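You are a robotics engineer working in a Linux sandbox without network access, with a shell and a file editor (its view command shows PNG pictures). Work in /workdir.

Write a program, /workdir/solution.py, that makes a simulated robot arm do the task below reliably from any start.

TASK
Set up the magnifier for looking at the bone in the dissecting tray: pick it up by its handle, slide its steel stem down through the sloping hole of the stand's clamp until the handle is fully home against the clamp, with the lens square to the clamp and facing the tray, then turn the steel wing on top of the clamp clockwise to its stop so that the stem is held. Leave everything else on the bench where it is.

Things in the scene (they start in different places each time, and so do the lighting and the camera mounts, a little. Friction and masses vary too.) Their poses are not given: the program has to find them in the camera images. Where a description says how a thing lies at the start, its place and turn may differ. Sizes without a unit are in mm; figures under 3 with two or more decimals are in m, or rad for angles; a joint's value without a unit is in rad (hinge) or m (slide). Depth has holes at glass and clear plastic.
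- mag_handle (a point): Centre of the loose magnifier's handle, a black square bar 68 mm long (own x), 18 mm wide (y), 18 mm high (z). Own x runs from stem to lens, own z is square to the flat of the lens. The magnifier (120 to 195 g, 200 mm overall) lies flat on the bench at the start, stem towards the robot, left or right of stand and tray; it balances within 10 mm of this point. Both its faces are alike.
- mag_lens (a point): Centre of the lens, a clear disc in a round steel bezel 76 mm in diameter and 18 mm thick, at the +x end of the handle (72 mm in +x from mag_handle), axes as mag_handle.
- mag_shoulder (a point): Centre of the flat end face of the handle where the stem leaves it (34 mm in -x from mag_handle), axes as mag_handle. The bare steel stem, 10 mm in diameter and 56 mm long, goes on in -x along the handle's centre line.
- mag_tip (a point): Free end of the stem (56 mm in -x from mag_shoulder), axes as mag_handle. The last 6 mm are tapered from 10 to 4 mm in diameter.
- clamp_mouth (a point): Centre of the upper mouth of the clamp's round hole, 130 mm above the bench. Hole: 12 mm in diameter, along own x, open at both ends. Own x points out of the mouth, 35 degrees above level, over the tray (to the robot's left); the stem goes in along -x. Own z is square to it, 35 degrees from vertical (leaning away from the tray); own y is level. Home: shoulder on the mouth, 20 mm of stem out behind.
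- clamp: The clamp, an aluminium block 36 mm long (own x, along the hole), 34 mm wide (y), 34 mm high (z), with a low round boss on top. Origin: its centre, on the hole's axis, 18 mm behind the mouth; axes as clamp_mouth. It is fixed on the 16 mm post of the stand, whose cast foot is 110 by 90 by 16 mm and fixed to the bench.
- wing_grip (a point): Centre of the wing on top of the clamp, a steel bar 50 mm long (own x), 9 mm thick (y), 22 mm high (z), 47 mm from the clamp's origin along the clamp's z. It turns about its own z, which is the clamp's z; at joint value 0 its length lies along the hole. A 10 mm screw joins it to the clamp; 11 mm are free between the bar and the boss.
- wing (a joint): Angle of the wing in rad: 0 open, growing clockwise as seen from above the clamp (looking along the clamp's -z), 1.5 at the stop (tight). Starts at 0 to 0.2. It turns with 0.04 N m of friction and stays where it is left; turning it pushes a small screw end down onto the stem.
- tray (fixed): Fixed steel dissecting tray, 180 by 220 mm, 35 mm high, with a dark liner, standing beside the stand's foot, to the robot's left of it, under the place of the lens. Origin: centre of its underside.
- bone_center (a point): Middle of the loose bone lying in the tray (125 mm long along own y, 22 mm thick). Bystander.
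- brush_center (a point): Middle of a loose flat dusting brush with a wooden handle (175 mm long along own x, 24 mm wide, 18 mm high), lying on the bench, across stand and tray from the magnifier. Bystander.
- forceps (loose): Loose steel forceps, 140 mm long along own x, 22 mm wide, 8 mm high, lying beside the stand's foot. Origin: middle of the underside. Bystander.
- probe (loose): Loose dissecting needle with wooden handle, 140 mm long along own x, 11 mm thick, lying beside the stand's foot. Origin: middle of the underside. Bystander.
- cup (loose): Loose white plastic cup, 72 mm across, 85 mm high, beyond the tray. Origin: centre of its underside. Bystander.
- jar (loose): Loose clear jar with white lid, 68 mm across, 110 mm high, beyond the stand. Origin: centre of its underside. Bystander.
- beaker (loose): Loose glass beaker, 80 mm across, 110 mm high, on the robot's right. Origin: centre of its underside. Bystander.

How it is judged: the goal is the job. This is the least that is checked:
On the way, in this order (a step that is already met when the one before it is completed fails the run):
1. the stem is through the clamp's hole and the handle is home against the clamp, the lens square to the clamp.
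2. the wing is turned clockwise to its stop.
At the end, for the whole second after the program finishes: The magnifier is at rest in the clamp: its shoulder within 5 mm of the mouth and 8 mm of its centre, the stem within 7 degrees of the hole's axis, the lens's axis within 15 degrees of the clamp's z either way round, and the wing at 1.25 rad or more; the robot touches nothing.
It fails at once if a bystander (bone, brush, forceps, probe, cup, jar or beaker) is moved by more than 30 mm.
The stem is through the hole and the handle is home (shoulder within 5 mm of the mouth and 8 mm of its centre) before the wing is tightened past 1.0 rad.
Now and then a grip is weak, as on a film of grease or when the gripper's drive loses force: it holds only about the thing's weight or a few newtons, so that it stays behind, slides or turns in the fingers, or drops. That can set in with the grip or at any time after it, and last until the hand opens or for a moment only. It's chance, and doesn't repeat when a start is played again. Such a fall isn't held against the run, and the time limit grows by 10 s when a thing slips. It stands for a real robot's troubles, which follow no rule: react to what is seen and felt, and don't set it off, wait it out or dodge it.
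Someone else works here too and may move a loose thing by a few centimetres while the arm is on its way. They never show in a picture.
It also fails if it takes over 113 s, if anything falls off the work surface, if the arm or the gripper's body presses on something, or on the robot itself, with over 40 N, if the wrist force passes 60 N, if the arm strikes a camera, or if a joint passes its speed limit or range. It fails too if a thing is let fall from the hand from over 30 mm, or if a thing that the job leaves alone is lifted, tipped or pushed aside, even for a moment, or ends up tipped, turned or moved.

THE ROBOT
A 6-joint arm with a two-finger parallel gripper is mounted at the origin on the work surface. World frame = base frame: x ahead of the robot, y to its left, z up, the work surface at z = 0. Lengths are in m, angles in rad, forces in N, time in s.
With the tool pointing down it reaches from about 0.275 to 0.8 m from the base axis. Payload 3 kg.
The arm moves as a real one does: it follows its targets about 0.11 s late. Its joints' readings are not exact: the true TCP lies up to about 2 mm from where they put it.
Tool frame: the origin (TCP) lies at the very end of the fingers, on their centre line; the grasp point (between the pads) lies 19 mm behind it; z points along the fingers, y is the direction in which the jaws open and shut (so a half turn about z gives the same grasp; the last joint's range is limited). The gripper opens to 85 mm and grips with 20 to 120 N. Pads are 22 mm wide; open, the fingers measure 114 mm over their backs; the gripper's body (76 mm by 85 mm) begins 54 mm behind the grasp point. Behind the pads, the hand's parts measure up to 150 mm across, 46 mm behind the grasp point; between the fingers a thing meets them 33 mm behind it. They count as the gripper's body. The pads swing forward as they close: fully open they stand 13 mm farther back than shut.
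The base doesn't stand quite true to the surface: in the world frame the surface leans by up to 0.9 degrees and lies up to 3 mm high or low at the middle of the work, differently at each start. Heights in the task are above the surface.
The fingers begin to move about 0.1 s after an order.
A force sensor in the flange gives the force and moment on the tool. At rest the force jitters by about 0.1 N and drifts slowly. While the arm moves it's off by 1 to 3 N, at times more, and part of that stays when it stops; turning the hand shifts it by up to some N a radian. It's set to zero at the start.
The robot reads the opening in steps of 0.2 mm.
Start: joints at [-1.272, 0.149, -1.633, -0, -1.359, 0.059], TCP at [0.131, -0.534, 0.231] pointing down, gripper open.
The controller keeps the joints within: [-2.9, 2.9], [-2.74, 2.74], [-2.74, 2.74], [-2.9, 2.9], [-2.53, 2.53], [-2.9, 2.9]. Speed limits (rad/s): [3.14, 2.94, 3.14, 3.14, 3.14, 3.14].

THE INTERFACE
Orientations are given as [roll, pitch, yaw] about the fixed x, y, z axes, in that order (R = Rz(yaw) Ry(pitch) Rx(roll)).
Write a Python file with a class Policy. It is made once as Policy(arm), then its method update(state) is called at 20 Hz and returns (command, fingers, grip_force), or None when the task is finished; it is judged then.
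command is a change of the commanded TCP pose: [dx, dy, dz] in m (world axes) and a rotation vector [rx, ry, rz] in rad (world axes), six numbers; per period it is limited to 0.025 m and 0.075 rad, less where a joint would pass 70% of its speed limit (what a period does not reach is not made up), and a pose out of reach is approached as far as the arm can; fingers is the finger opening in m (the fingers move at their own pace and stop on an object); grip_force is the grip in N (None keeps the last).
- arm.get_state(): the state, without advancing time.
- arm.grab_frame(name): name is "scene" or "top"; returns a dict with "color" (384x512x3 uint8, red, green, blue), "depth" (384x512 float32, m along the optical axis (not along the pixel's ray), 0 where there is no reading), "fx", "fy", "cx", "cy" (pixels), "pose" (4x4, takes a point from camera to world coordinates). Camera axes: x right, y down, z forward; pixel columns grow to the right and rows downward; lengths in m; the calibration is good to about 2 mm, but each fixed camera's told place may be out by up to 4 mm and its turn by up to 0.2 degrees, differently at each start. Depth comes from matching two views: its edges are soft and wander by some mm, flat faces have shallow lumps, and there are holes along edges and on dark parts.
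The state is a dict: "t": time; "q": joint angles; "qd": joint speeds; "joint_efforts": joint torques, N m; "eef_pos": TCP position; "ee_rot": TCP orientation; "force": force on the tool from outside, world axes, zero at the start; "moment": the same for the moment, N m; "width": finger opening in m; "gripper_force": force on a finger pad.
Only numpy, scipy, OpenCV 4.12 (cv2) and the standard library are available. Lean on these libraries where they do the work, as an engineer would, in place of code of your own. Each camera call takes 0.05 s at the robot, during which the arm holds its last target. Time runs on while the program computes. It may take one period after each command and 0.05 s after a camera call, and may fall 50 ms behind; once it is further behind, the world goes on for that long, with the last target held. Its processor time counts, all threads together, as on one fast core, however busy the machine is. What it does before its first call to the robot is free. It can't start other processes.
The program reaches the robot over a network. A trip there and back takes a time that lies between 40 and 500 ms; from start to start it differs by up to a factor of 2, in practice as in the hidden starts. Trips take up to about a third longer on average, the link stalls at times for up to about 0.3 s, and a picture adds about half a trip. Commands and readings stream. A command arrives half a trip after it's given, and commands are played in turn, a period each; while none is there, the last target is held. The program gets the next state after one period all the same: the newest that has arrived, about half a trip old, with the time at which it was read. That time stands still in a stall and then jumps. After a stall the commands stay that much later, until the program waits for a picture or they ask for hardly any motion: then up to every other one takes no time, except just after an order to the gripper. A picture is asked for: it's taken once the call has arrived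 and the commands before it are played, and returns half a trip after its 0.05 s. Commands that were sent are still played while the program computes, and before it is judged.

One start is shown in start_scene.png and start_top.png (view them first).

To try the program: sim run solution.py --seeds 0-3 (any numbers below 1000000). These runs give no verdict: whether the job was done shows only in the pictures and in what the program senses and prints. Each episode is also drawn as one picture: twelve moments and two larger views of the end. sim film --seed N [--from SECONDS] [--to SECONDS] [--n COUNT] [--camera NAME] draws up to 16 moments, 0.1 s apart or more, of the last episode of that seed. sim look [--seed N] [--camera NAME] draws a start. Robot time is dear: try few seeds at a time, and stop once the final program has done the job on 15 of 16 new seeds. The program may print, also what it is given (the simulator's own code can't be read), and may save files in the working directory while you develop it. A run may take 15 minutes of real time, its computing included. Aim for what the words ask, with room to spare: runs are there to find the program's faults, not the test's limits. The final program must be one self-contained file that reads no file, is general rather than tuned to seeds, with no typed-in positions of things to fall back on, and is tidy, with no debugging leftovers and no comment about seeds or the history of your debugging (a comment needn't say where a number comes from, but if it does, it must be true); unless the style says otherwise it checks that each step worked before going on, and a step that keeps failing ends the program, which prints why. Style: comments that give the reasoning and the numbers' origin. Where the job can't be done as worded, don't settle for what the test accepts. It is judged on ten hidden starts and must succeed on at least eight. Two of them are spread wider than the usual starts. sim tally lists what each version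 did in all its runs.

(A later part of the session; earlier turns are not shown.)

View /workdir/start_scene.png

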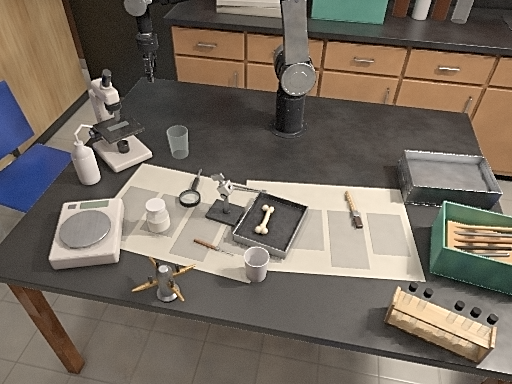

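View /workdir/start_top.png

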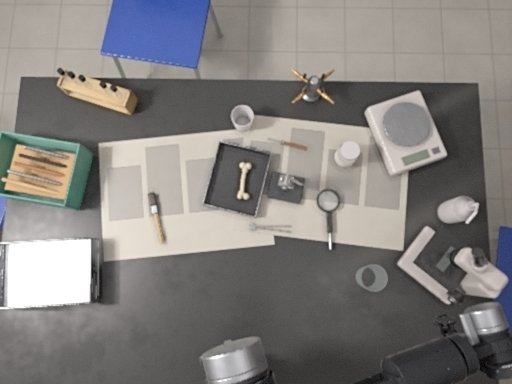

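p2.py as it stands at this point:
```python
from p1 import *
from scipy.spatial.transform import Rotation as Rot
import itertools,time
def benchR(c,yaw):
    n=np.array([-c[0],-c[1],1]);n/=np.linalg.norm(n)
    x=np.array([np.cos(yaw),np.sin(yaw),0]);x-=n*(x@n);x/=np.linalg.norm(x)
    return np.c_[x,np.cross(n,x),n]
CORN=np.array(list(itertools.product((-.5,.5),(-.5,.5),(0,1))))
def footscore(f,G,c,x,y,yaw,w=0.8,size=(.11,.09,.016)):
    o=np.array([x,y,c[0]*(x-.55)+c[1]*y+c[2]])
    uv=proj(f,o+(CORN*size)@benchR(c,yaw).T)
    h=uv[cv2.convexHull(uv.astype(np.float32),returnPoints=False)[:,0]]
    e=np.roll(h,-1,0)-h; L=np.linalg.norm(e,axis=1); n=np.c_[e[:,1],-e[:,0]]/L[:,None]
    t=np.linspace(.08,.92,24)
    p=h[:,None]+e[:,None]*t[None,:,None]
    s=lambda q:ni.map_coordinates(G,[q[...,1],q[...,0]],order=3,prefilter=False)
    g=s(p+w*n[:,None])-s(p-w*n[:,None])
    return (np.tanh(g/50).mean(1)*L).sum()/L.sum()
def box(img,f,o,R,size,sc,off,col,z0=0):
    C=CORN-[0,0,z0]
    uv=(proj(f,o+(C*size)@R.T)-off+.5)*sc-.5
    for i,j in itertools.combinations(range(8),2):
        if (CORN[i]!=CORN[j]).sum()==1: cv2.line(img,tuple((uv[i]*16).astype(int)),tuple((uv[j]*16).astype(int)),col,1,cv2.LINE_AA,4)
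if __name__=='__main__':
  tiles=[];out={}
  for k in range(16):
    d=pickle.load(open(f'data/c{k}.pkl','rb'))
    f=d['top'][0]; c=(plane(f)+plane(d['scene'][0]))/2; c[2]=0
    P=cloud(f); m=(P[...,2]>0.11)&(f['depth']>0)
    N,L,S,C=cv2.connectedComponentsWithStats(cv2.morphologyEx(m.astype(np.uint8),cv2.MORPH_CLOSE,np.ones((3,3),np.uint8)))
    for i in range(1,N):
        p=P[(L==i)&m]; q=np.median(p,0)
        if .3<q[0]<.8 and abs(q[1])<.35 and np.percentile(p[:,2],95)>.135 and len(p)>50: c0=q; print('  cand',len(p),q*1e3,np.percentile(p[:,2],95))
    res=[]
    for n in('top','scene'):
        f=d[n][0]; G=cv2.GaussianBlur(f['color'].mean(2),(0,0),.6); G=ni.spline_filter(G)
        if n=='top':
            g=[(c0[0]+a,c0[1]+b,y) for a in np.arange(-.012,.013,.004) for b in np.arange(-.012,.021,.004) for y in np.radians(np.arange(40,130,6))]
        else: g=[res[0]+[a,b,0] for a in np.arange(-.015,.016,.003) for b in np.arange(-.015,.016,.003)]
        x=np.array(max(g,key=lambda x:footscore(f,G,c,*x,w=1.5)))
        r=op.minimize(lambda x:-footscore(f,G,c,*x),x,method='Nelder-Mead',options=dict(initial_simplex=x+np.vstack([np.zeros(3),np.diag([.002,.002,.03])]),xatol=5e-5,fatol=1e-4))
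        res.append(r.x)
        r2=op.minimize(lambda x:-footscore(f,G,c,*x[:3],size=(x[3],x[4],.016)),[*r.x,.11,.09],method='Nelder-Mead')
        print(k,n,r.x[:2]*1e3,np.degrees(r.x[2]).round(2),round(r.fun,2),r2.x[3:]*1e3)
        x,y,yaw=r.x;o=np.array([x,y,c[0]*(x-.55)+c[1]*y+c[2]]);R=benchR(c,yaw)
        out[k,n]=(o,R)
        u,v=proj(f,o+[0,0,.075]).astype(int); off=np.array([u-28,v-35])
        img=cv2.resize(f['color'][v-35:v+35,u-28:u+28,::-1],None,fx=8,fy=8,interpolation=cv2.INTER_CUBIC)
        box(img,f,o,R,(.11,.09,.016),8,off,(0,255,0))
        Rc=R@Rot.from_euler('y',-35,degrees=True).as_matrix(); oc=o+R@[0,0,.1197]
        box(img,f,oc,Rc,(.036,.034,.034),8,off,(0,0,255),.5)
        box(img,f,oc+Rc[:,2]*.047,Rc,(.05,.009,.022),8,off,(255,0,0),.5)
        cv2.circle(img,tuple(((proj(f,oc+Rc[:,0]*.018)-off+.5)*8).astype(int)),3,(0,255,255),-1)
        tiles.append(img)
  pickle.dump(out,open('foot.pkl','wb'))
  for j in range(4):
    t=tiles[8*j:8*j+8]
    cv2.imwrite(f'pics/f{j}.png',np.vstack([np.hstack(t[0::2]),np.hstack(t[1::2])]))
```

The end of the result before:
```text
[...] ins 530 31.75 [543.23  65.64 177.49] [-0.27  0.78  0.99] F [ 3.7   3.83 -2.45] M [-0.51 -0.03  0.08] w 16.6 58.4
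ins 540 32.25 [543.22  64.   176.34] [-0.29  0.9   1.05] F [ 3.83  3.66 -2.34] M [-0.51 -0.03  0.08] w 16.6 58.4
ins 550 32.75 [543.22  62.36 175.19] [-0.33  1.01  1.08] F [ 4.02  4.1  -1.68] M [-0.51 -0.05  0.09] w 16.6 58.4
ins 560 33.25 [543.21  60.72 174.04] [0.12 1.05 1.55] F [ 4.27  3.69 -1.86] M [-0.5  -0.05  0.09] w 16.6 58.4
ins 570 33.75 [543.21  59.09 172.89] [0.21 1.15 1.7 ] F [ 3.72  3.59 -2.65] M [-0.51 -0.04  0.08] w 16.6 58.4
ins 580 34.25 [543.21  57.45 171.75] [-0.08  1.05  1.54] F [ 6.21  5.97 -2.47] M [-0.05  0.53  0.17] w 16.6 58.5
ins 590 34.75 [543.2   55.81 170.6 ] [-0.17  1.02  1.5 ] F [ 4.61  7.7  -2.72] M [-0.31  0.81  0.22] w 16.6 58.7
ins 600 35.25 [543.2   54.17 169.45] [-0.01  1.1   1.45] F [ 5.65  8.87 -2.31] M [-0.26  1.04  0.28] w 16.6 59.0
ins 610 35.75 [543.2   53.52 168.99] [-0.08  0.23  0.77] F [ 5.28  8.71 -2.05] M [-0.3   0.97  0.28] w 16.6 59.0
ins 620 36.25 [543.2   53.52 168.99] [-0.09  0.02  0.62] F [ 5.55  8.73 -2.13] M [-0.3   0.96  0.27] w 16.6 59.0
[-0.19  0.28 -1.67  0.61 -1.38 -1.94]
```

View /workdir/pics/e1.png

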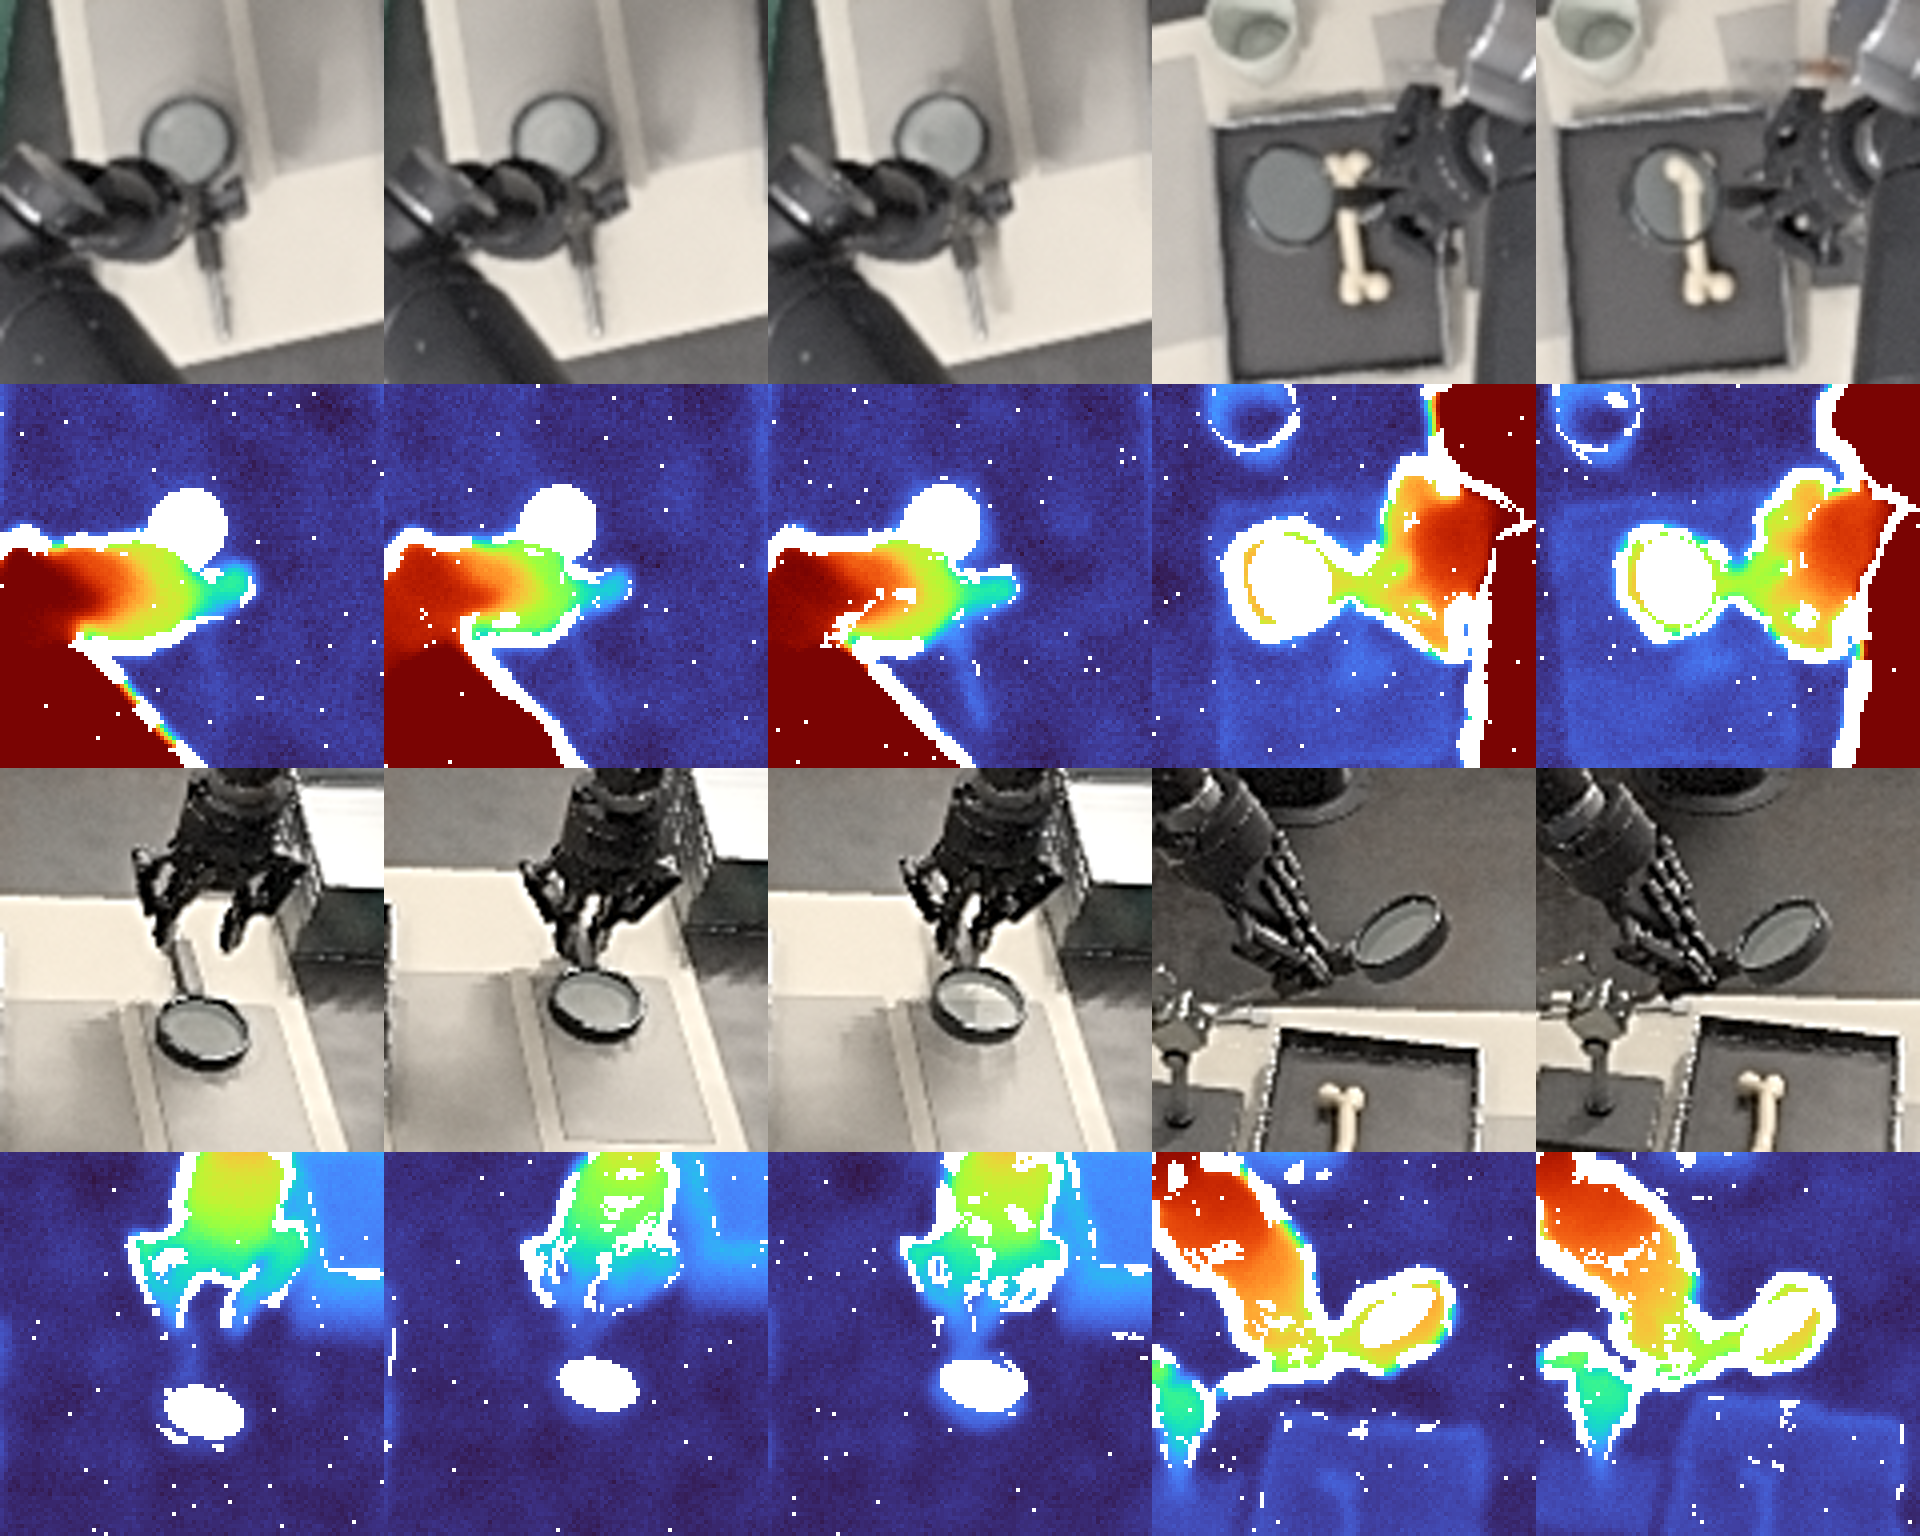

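```bash
cd /workdir; cat > vis.py <<'E'
import itertools

import cv2
import numpy as np
from scipy import ndimage, optimize
from scipy.spatial.transform import Rotation, Slerp

X, Y, Z = np.eye(3)
LENS_X = 0.072
GLASS_R = 0.0327
GLASS_PLANES = (0.009, 0.005)
FOOT = np.array([0.110, 0.090, 0.016])
FOOT_BEVEL = 0.003
POST_X = 0.0053
POST_R = 0.008
BLOCK = np.array([0.036, 0.034, 0.034])
BLOCK_BEVEL = 0.002
SLOPE = np.radians(35)
MOUTH_HEIGHT = 0.130


def unit(v):
    return v / np.linalg.norm(v, axis=-1, keepdims=True)


def pose(position=(0, 0, 0), rotvec=(0, 0, 0)):
    T = np.eye(4)
    T[:3, :3] = Rotation.from_rotvec(rotvec).as_matrix()
    T[:3, 3] = position
    return T


def apply(T, points):
    return points @ T[:3, :3].T + T[:3, 3]


def frame(origin, normal, yaw):
    T = pose(origin)
    y = unit(np.cross(normal, [np.cos(yaw), np.sin(yaw), 0]))
    T[:3, :3] = np.c_[np.cross(y, normal), y, normal]
    return T


CLAMP_ON_FOOT = pose([POST_X, 0, MOUTH_HEIGHT - 0.018 * np.sin(SLOPE)], -SLOPE * Y)


class View:
    def __init__(self, f):
        self.depth = f["depth"]
        self.hole = self.depth == 0
        self.grey = f["color"].mean(axis=2, dtype=np.float32)
        self.focal = np.array([f["fx"], f["fy"]])
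        self.centre = np.array([f["cx"], f["cy"]])
        self.R, self.origin = f["pose"][:3, :3], f["pose"][:3, 3]

    def project(self, points):
        c = (points - self.origin) @ self.R
        return c[..., :2] / c[..., 2:] * self.focal + self.centre

    def rays(self, uv):
        xy = (uv - self.centre) / self.focal
        return xy @ self.R[:, :2].T + self.R[:, 2]

    def on_plane(self, uv, point, normal):
        rays = self.rays(uv)
        return self.origin + rays * ((point - self.origin) @ normal / (rays @ normal))[..., None]

    def cloud(self):
        uv = np.dstack(np.indices(self.depth.shape)[::-1])
        points = self.origin + self.rays(uv) * self.depth[..., None]
        points[self.hole] = np.nan
        return points


def sample(image, uv, order=1):
    return ndimage.map_coordinates(image, [uv[..., 1], uv[..., 0]], order=order, mode="nearest")


def bench_normal(views):
    slopes = []
    for view in views:
        p = view.cloud()[::2, ::2].reshape(-1, 3)
        p = p[(abs(p - [0.53, 0, 0]) < [0.28, 0.5, 0.03]).all(axis=1)]
        A, keep = np.c_[p[:, :2], np.ones(len(p))], slice(None)
        for tolerance in (0.015, 0.01, 0.008, 0.008, 0.008):
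            plane = np.linalg.lstsq(A[keep], p[keep, 2], rcond=None)[0]
            keep = abs(A @ plane - p[:, 2]) < tolerance
        slopes.append(plane[:2])
    return unit(np.r_[-np.mean(slopes, axis=0), 1])


def bevelled_box(size, bevel):
    signs = np.array(list(itertools.product((-1, 1), repeat=3)))
    return np.vstack([signs * (size / 2 - bevel * (1 - axis)) for axis in np.eye(3)])


def outline(view, corners, count):
    uv = view.project(corners)
    hull = uv[cv2.convexHull(uv.astype(np.float32), returnPoints=False)[:, 0]]
    sides = np.roll(hull, -1, axis=0) - hull
    ends = np.r_[0, np.cumsum(np.linalg.norm(sides, axis=1))]
    ...
E
cat > p5.py <<'E'
from vis import *
import pickle,glob
np.set_printoptions(precision=2,suppress=True,linewidth=200)
def rim(view,c,rad=.06):
    h=view.hole
    v,u=np.nonzero(h[:,1:]!=h[:,:-1]); a=np.c_[u+.5,v]; ai=np.c_[np.where(h[v,u],-.5,.5),0*u]
    v,u=np.nonzero(h[1:]!=h[:-1]); b=np.c_[u,v+.5]; bi=np.c_[0*u,np.where(h[v,u],-.5,.5)]
    p=np.vstack([a,b]);i=np.vstack([ai,bi]); m=np.linalg.norm(p-view.project(c),axis=1)<rad*view.focal[0]/np.linalg.norm(c-view.origin)
    return p[m],i[m]
def sd(view,uv,c,n,R=GLASS_R,pl=GLASS_PLANES):
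    return np.max([np.linalg.norm(view.on_plane(uv,c+h*n,n)-c-h*n,axis=-1) for h in pl],0)-R
def fit(views,T,free=True):
    c0=T[:3,3]; rs=[]
    for v in views:
        p,i=rim(v,c0); m=((p-v.project(c0))*i).sum(1)<0 ; rs.append((p[m],i[m]))
    side=unit(np.cross(c0-views[0].origin,c0-views[1].origin))
    def res(x):
        n=(T@pose(rotvec=[0,x[4]*.02*free,0]))[:3,2]; out=[]
        for k,(v,(p,i)) in enumerate(zip(views,rs)):
            c=c0+x[:3]*1e-3+side*x[3]*1e-3*(1-2*(k%2))
            s=sd(v,p,c,n); g=np.linalg.norm([sd(v,p+d,c,n)-s for d in([.1,0],[0,.1])],axis=0)*10
            out.append(s/g)
        return np.concatenate(out)
    x=np.zeros(5)
    for w in(2,1.2,.7,.5):
        f=lambda x:(lambda s:np.where(s<0,s,w*np.tanh(s/w)))(res(x))
        x=optimize.least_squares(f,x,diff_step=None,x_scale=1,loss='soft_l1').x
    s=res(x)
    return x[:4],np.degrees(x[4]*.02).round(2),(abs(s)<.6).sum(),(s<-.8).sum()
log,fr,info=pickle.load(open('logs/e308160.pkl','rb'))
for key in('grip','lift','pre','pre2','end'):
    st=fr[key]['st'];T=pose(st['eef_pos'],Rotation.from_euler('xyz',st['ee_rot']).as_rotvec())@pose([0,0,-.009],np.pi*X)@pose([.072,0,0])
    vs=[View(fr[key][n]) for n in('top','scene')]
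    print(key,fit(vs,T),fit(vs,T,False))
for k in range(3):
  for i in range(2):
    d=pickle.load(open(f'data/c{k}.pkl','rb'));vs=[View(d[n][i]) for n in('top','scene')]
    c=[[.498,.385,.005],[.53,-.439,.004],[.57,-.255,.01]][k]
    print(k,fit(vs,frame(c,bench_normal(vs),0)),fit(vs,frame(c,bench_normal(vs),1.57)))
E
python3 p5.py
```

```text
grip (array([-4.5 ,  2.92, -8.86,  0.92]), np.float64(0.17), np.int64(113), np.int64(19)) (array([-4.5 ,  2.92, -8.88,  0.91]), np.float64(0.0), np.int64(113), np.int64(19))
lift (array([-3.93,  2.82, -8.61,  0.94]), np.float64(-0.28), np.int64(97), np.int64(22)) (array([-3.99,  2.88, -8.59,  0.98]), np.float64(0.0), np.int64(97), np.int64(22))
pre (array([ -1.87,   2.11, -11.01,   1.74]), np.float64(-0.13), np.int64(112), np.int64(0)) (array([ -1.88,   2.1 , -11.01,   1.74]), np.float64(0.0), np.int64(112), np.int64(0))
pre2 (array([ -1.84,   2.04, -10.83,   1.69]), np.float64(0.01), np.int64(113), np.int64(0)) (array([ -1.83,   2.04, -10.83,   1.69]), np.float64(0.0), np.int64(113), np.int64(0))
end (array([ -0.92,   1.61, -12.  ,   2.3 ]), np.float64(-0.26), np.int64(112), np.int64(0)) (array([ -0.93,   1.59, -12.  ,   2.28]), np.float64(0.0), np.int64(112), np.int64(0))
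0 (array([-0.38,  1.28, -5.29,  1.68]), np.float64(-0.93), np.int64(144), np.int64(0)) (array([-0.49,  1.31, -5.25,  1.67]), np.float64(-0.4), np.int64(143), np.int64(0))
0 (array([-0.48,  1.25, -5.15,  1.64]), np.float64(-0.44), np.int64(146), np.int64(0)) (array([-0.53,  1.3 , -5.14,  1.63]), np.float64(-0.51), np.int64(146), np.int64(0))
1 (array([ 0.15,  1.64,  1.08, -2.04]), np.float64(-0.34), np.int64(140), np.int64(0)) (array([ 0.13,  1.65,  1.08, -2.02]), np.float64(-0.22), np.int64(140), np.int64(0))
1 (array([ 0.15,  1.64,  1.08, -2.04]), np.float64(-0.31), np.int64(140), np.int64(0)) (array([ 0.13,  1.65,  1.08, -2.03]), np.float64(-0.22), np.int64(140), np.int64(0))
2 (array([-0.37, -1.17, -2.71, -0.61]), np.float64(-0.0), np.int64(141), np.int64(0)) (array([-0.37, -1.22, -2.73, -0.62]), np.float64(0.48), np.int64(141), np.int64(0))
2 (array([-0.37, -1.18, -2.71, -0.61]), np.float64(0.04), np.int64(141), np.int64(0)) (array([-0.37, -1.22, -2.73, -0.62]), np.float64(0.47), np.int64(141), np.int64(0))
```

```bash
cd /workdir; python3 - <<'E'
s=open('vis.py').read()
s=s[:s.index('def outline')]
s+='''
def outline(view, corners, spacing=0.003):
    """Points along the silhouette of a convex solid, and outward picture normals."""
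    uv = view.project(corners)
    order = cv2.convexHull(uv.astype(np.float32), returnPoints=False)[:, 0]
    points, normals = [], []
    for i, j in zip(order, np.roll(order, -1)):
        count = int(np.linalg.norm(corners[j] - corners[i]) / spacing)
        if count >= 3:
            du, dv = unit(uv[j] - uv[i])
            points.append(np.linspace(corners[i], corners[j], count + 1)[1:-1])
            normals.append(np.tile([dv, -du], (count - 1, 1)))
    return np.vstack(points), np.vstack(normals)


def stand_edges(view, foot):
    block = apply(foot @ CLAMP_ON_FOOT, bevelled_box(BLOCK, BLOCK_BEVEL))
    plate = apply(foot, bevelled_box(FOOT, FOOT_BEVEL) + FOOT[2] / 2 * Z)
    parts = [outline(view, plate), outline(view, block)]
    across = unit(np.cross(Z, foot[:3, 3] - view.origin))
    if abs(unit(foot[:3, 3] - view.origin)[2]) < 0.85:
        axis = apply(foot, np.linspace([POST_X, 0, 0.028], [POST_X, 0, 0.075], 14))
        along = unit(np.diff(view.project(axis[[0, -1]]), axis=0)[0])
        parts.append((np.vstack([axis + POST_R * across, axis - POST_R * across]), np.tile([along[1], -along[0]], (28, 1))))
    points, normals = (np.vstack(a) for a in zip(*parts))
    return apply(np.linalg.inv(foot), points), normals, np.repeat(range(len(parts)), [len(p[0]) for p in parts])
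'''
open('vis.py','w').write(s)
E
cat > p6.py <<'E'
from vis import *
import pickle,time,sys,vis
np.set_printoptions(precision=2,suppress=True,linewidth=200)
old=pickle.load(open('foot.pkl','rb'))
def grads(v,s): return [ndimage.gaussian_filter(v.grey,s,order=o) for o in((0,1),(1,0))]
def score(v,G,E,T,parts=(0,1,2)):
    p,n,k=E; uv=v.project(apply(T,p)); g=sample(G[0],uv)*n[:,0]+sample(G[1],uv)*n[:,1]
    g=np.where(k==0,np.maximum(g,0),abs(g))
    return (np.sqrt(g*g+4)**.5*np.isin(k,parts)).sum()
def nm(f,x,st): return optimize.minimize(f,x,method='Nelder-Mead',options=dict(initial_simplex=x+np.vstack([0*x,np.diag(st)]),xatol=.02,fatol=1e-3)).x
D=[]
for k in range(16):
    d=pickle.load(open(f'data/c{k}.pkl','rb'));vs=[View(d[n][0]) for n in('top','scene')]
    D.append((vs,bench_normal(vs)))
def up(v):
    return [ndimage.gaussian_filter(v.grey,.7,order=o) for o in((0,1),(1,0))]
tiles=[];A=[]
for k,(vs,nrm) in enumerate(D):
    r=[]
    for v,n in zip(vs,('top','scene')):
        o,R=old[k,n];yaw=np.arctan2(R[1,0],R[0,0]);T0=frame(o,nrm,yaw);E=stand_edges(v,T0);G=up(v)
        P=lambda x:T0@pose([x[0]*1e-3,x[1]*1e-3,0],[0,0,np.radians(x[2])])
        x=np.array(max(itertools.product(range(-9,10),range(-3,4),(-1.5,0,1.5)),key=lambda x:score(v,G,E,P(x))),float)
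        x=nm(lambda x:-score(v,G,E,P(x)),x,[1,1,1])
        xf=nm(lambda x:-score(v,G,E,P(x),(0,)),x,[.5,.5,.5])
        xb=nm(lambda y:-score(v,G,E,P([*y,x[2]]),(1,)),x[:2],[.5,.5])
        xp=nm(lambda y:-score(v,G,E,P([y[0],*x[1:]]),(2,)),x[:1],[.5])
        r+=[np.degrees(yaw)+x[2],*(xf-x),*(xb-x[:2]),*(xp-x[0])]
        T=P(x);old[k,n]=(T[:3,3],T[:3,:3])
        u,w=v.project(o+[0,0,.075]).astype(int); off=np.array([u-28,w-35])
        img=cv2.cvtColor(cv2.resize(v.grey[w-35:w+35,u-28:u+28].astype(np.uint8),None,fx=6,fy=6,interpolation=cv2.INTER_CUBIC),8)
        for q in v.project(apply(T,E[0])): cv2.circle(img,tuple(((q-off+.5)*6).astype(int)),1,(0,0,255),-1)
        cv2.circle(img,tuple(((v.project(apply(T@CLAMP_ON_FOOT,.018*X))-off+.5)*6).astype(int)),2,(0,255,0),-1)
        tiles.append(img)
    r=np.array(r);r[0]-=r[7];print(k,r);A.append(r)
print(np.median(A,0));print(np.std(A,0))
pickle.dump(old,open('foot2.pkl','wb'))
t=tiles+[tiles[0]*0]*4
for j in range(3): cv2.imwrite(f'pics/f{j}.png',np.vstack([np.hstack(t[12*j:12*j+12:2]),np.hstack(t[12*j+1:12*j+12:2])]))
cv2.imwrite('pics/f.png',np.vstack([cv2.imread(f'pics/f{j}.png') for j in(0,1)]))
E
python3 p6.py
```

View /workdir/pics/f.png

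```text
0 [-0.47  0.09 -0.66 -0.05 -0.15  2.83  0.   90.55  0.42 -0.13  0.15 -0.35  0.13 -0.1 ]
1 [-0.4  -0.62  0.19  0.24  1.6   0.06  0.   70.32  0.52 -0.45 -0.28 -1.57  0.62  1.28]
2 [-0.73 -0.57 -0.65 -0.21  2.27  1.02  0.   69.16  0.34 -0.16 -0.12 -0.31  0.14  0.45]
3 [ 0.38 -0.32  0.5   0.38  0.07 -0.59  0.   81.31  0.33  0.02  0.35 -0.2   0.13 -0.67]
4 [-0.83  0.04  0.33  0.14  0.08 -0.63  0.   74.49  0.35 -0.07  0.09 -1.19 -0.11  0.03]
5 [-0.91  0.66  0.19 -0.28 -1.97 -0.28  0.   73.29  0.94 -0.21 -0.12 -0.56  0.41 -0.89]
6 [-1.18 -0.11 -0.47 -0.09 -0.18  0.87  0.   70.46 -0.08  0.02 -0.22  0.18  0.05 -0.12]
7 [-0.42 -0.63 -0.88 -0.19  1.01  2.29  0.   76.02  1.05 -0.49 -0.62 -0.88  1.14 -1.42]
8 [ 0.22 -0.06 -0.01  0.2   0.28  0.19  0.   86.36  0.37 -0.02  0.16 -0.53  0.52 -0.13]
9 [-1.26 -0.34 -0.34  0.33  1.58  0.7   0.   72.94 -0.01 -0.25  0.15  0.7   1.79 -2.27]
10 [-0.17 -0.42 -0.42  0.38  1.48  1.63  0.   77.83  0.27 -0.58 -0.08  1.34  4.12 -0.19]
11 [-0.53  0.24  1.4   1.25 -0.5  -2.44  0.   88.66  0.7  -0.15 -0.09 -0.43  0.   -0.7 ]
12 [-0.44  0.53  0.56  0.33 -5.26 -1.64  0.   70.11  0.67  0.12 -0.33 -2.12 -0.56 -1.7 ]
13 [-0.73 -0.47  0.19  0.21  0.64 -0.64  0.   87.31  2.62 -0.3  -0.83 -2.17  1.92 -1.51]
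14 [ 0.14 -0.14 -1.61  0.2   0.87  1.71  0.   70.7   0.16 -0.47 -0.15 -0.4   0.55  0.19]
15 [-0.3   0.02  0.04 -0.06 -2.81 -0.37  0.   73.71  0.18 -0.11 -0.22 -1.07  0.57 -1.31]
[-0.45 -0.12  0.01  0.2   0.18  0.13  0.   74.1   0.36 -0.16 -0.12 -0.48  0.47 -0.43]
[0.46 0.38 0.68 0.35 1.84 1.37 0.   7.15 0.61 0.2  0.29 0.89 1.09 0.89]
```

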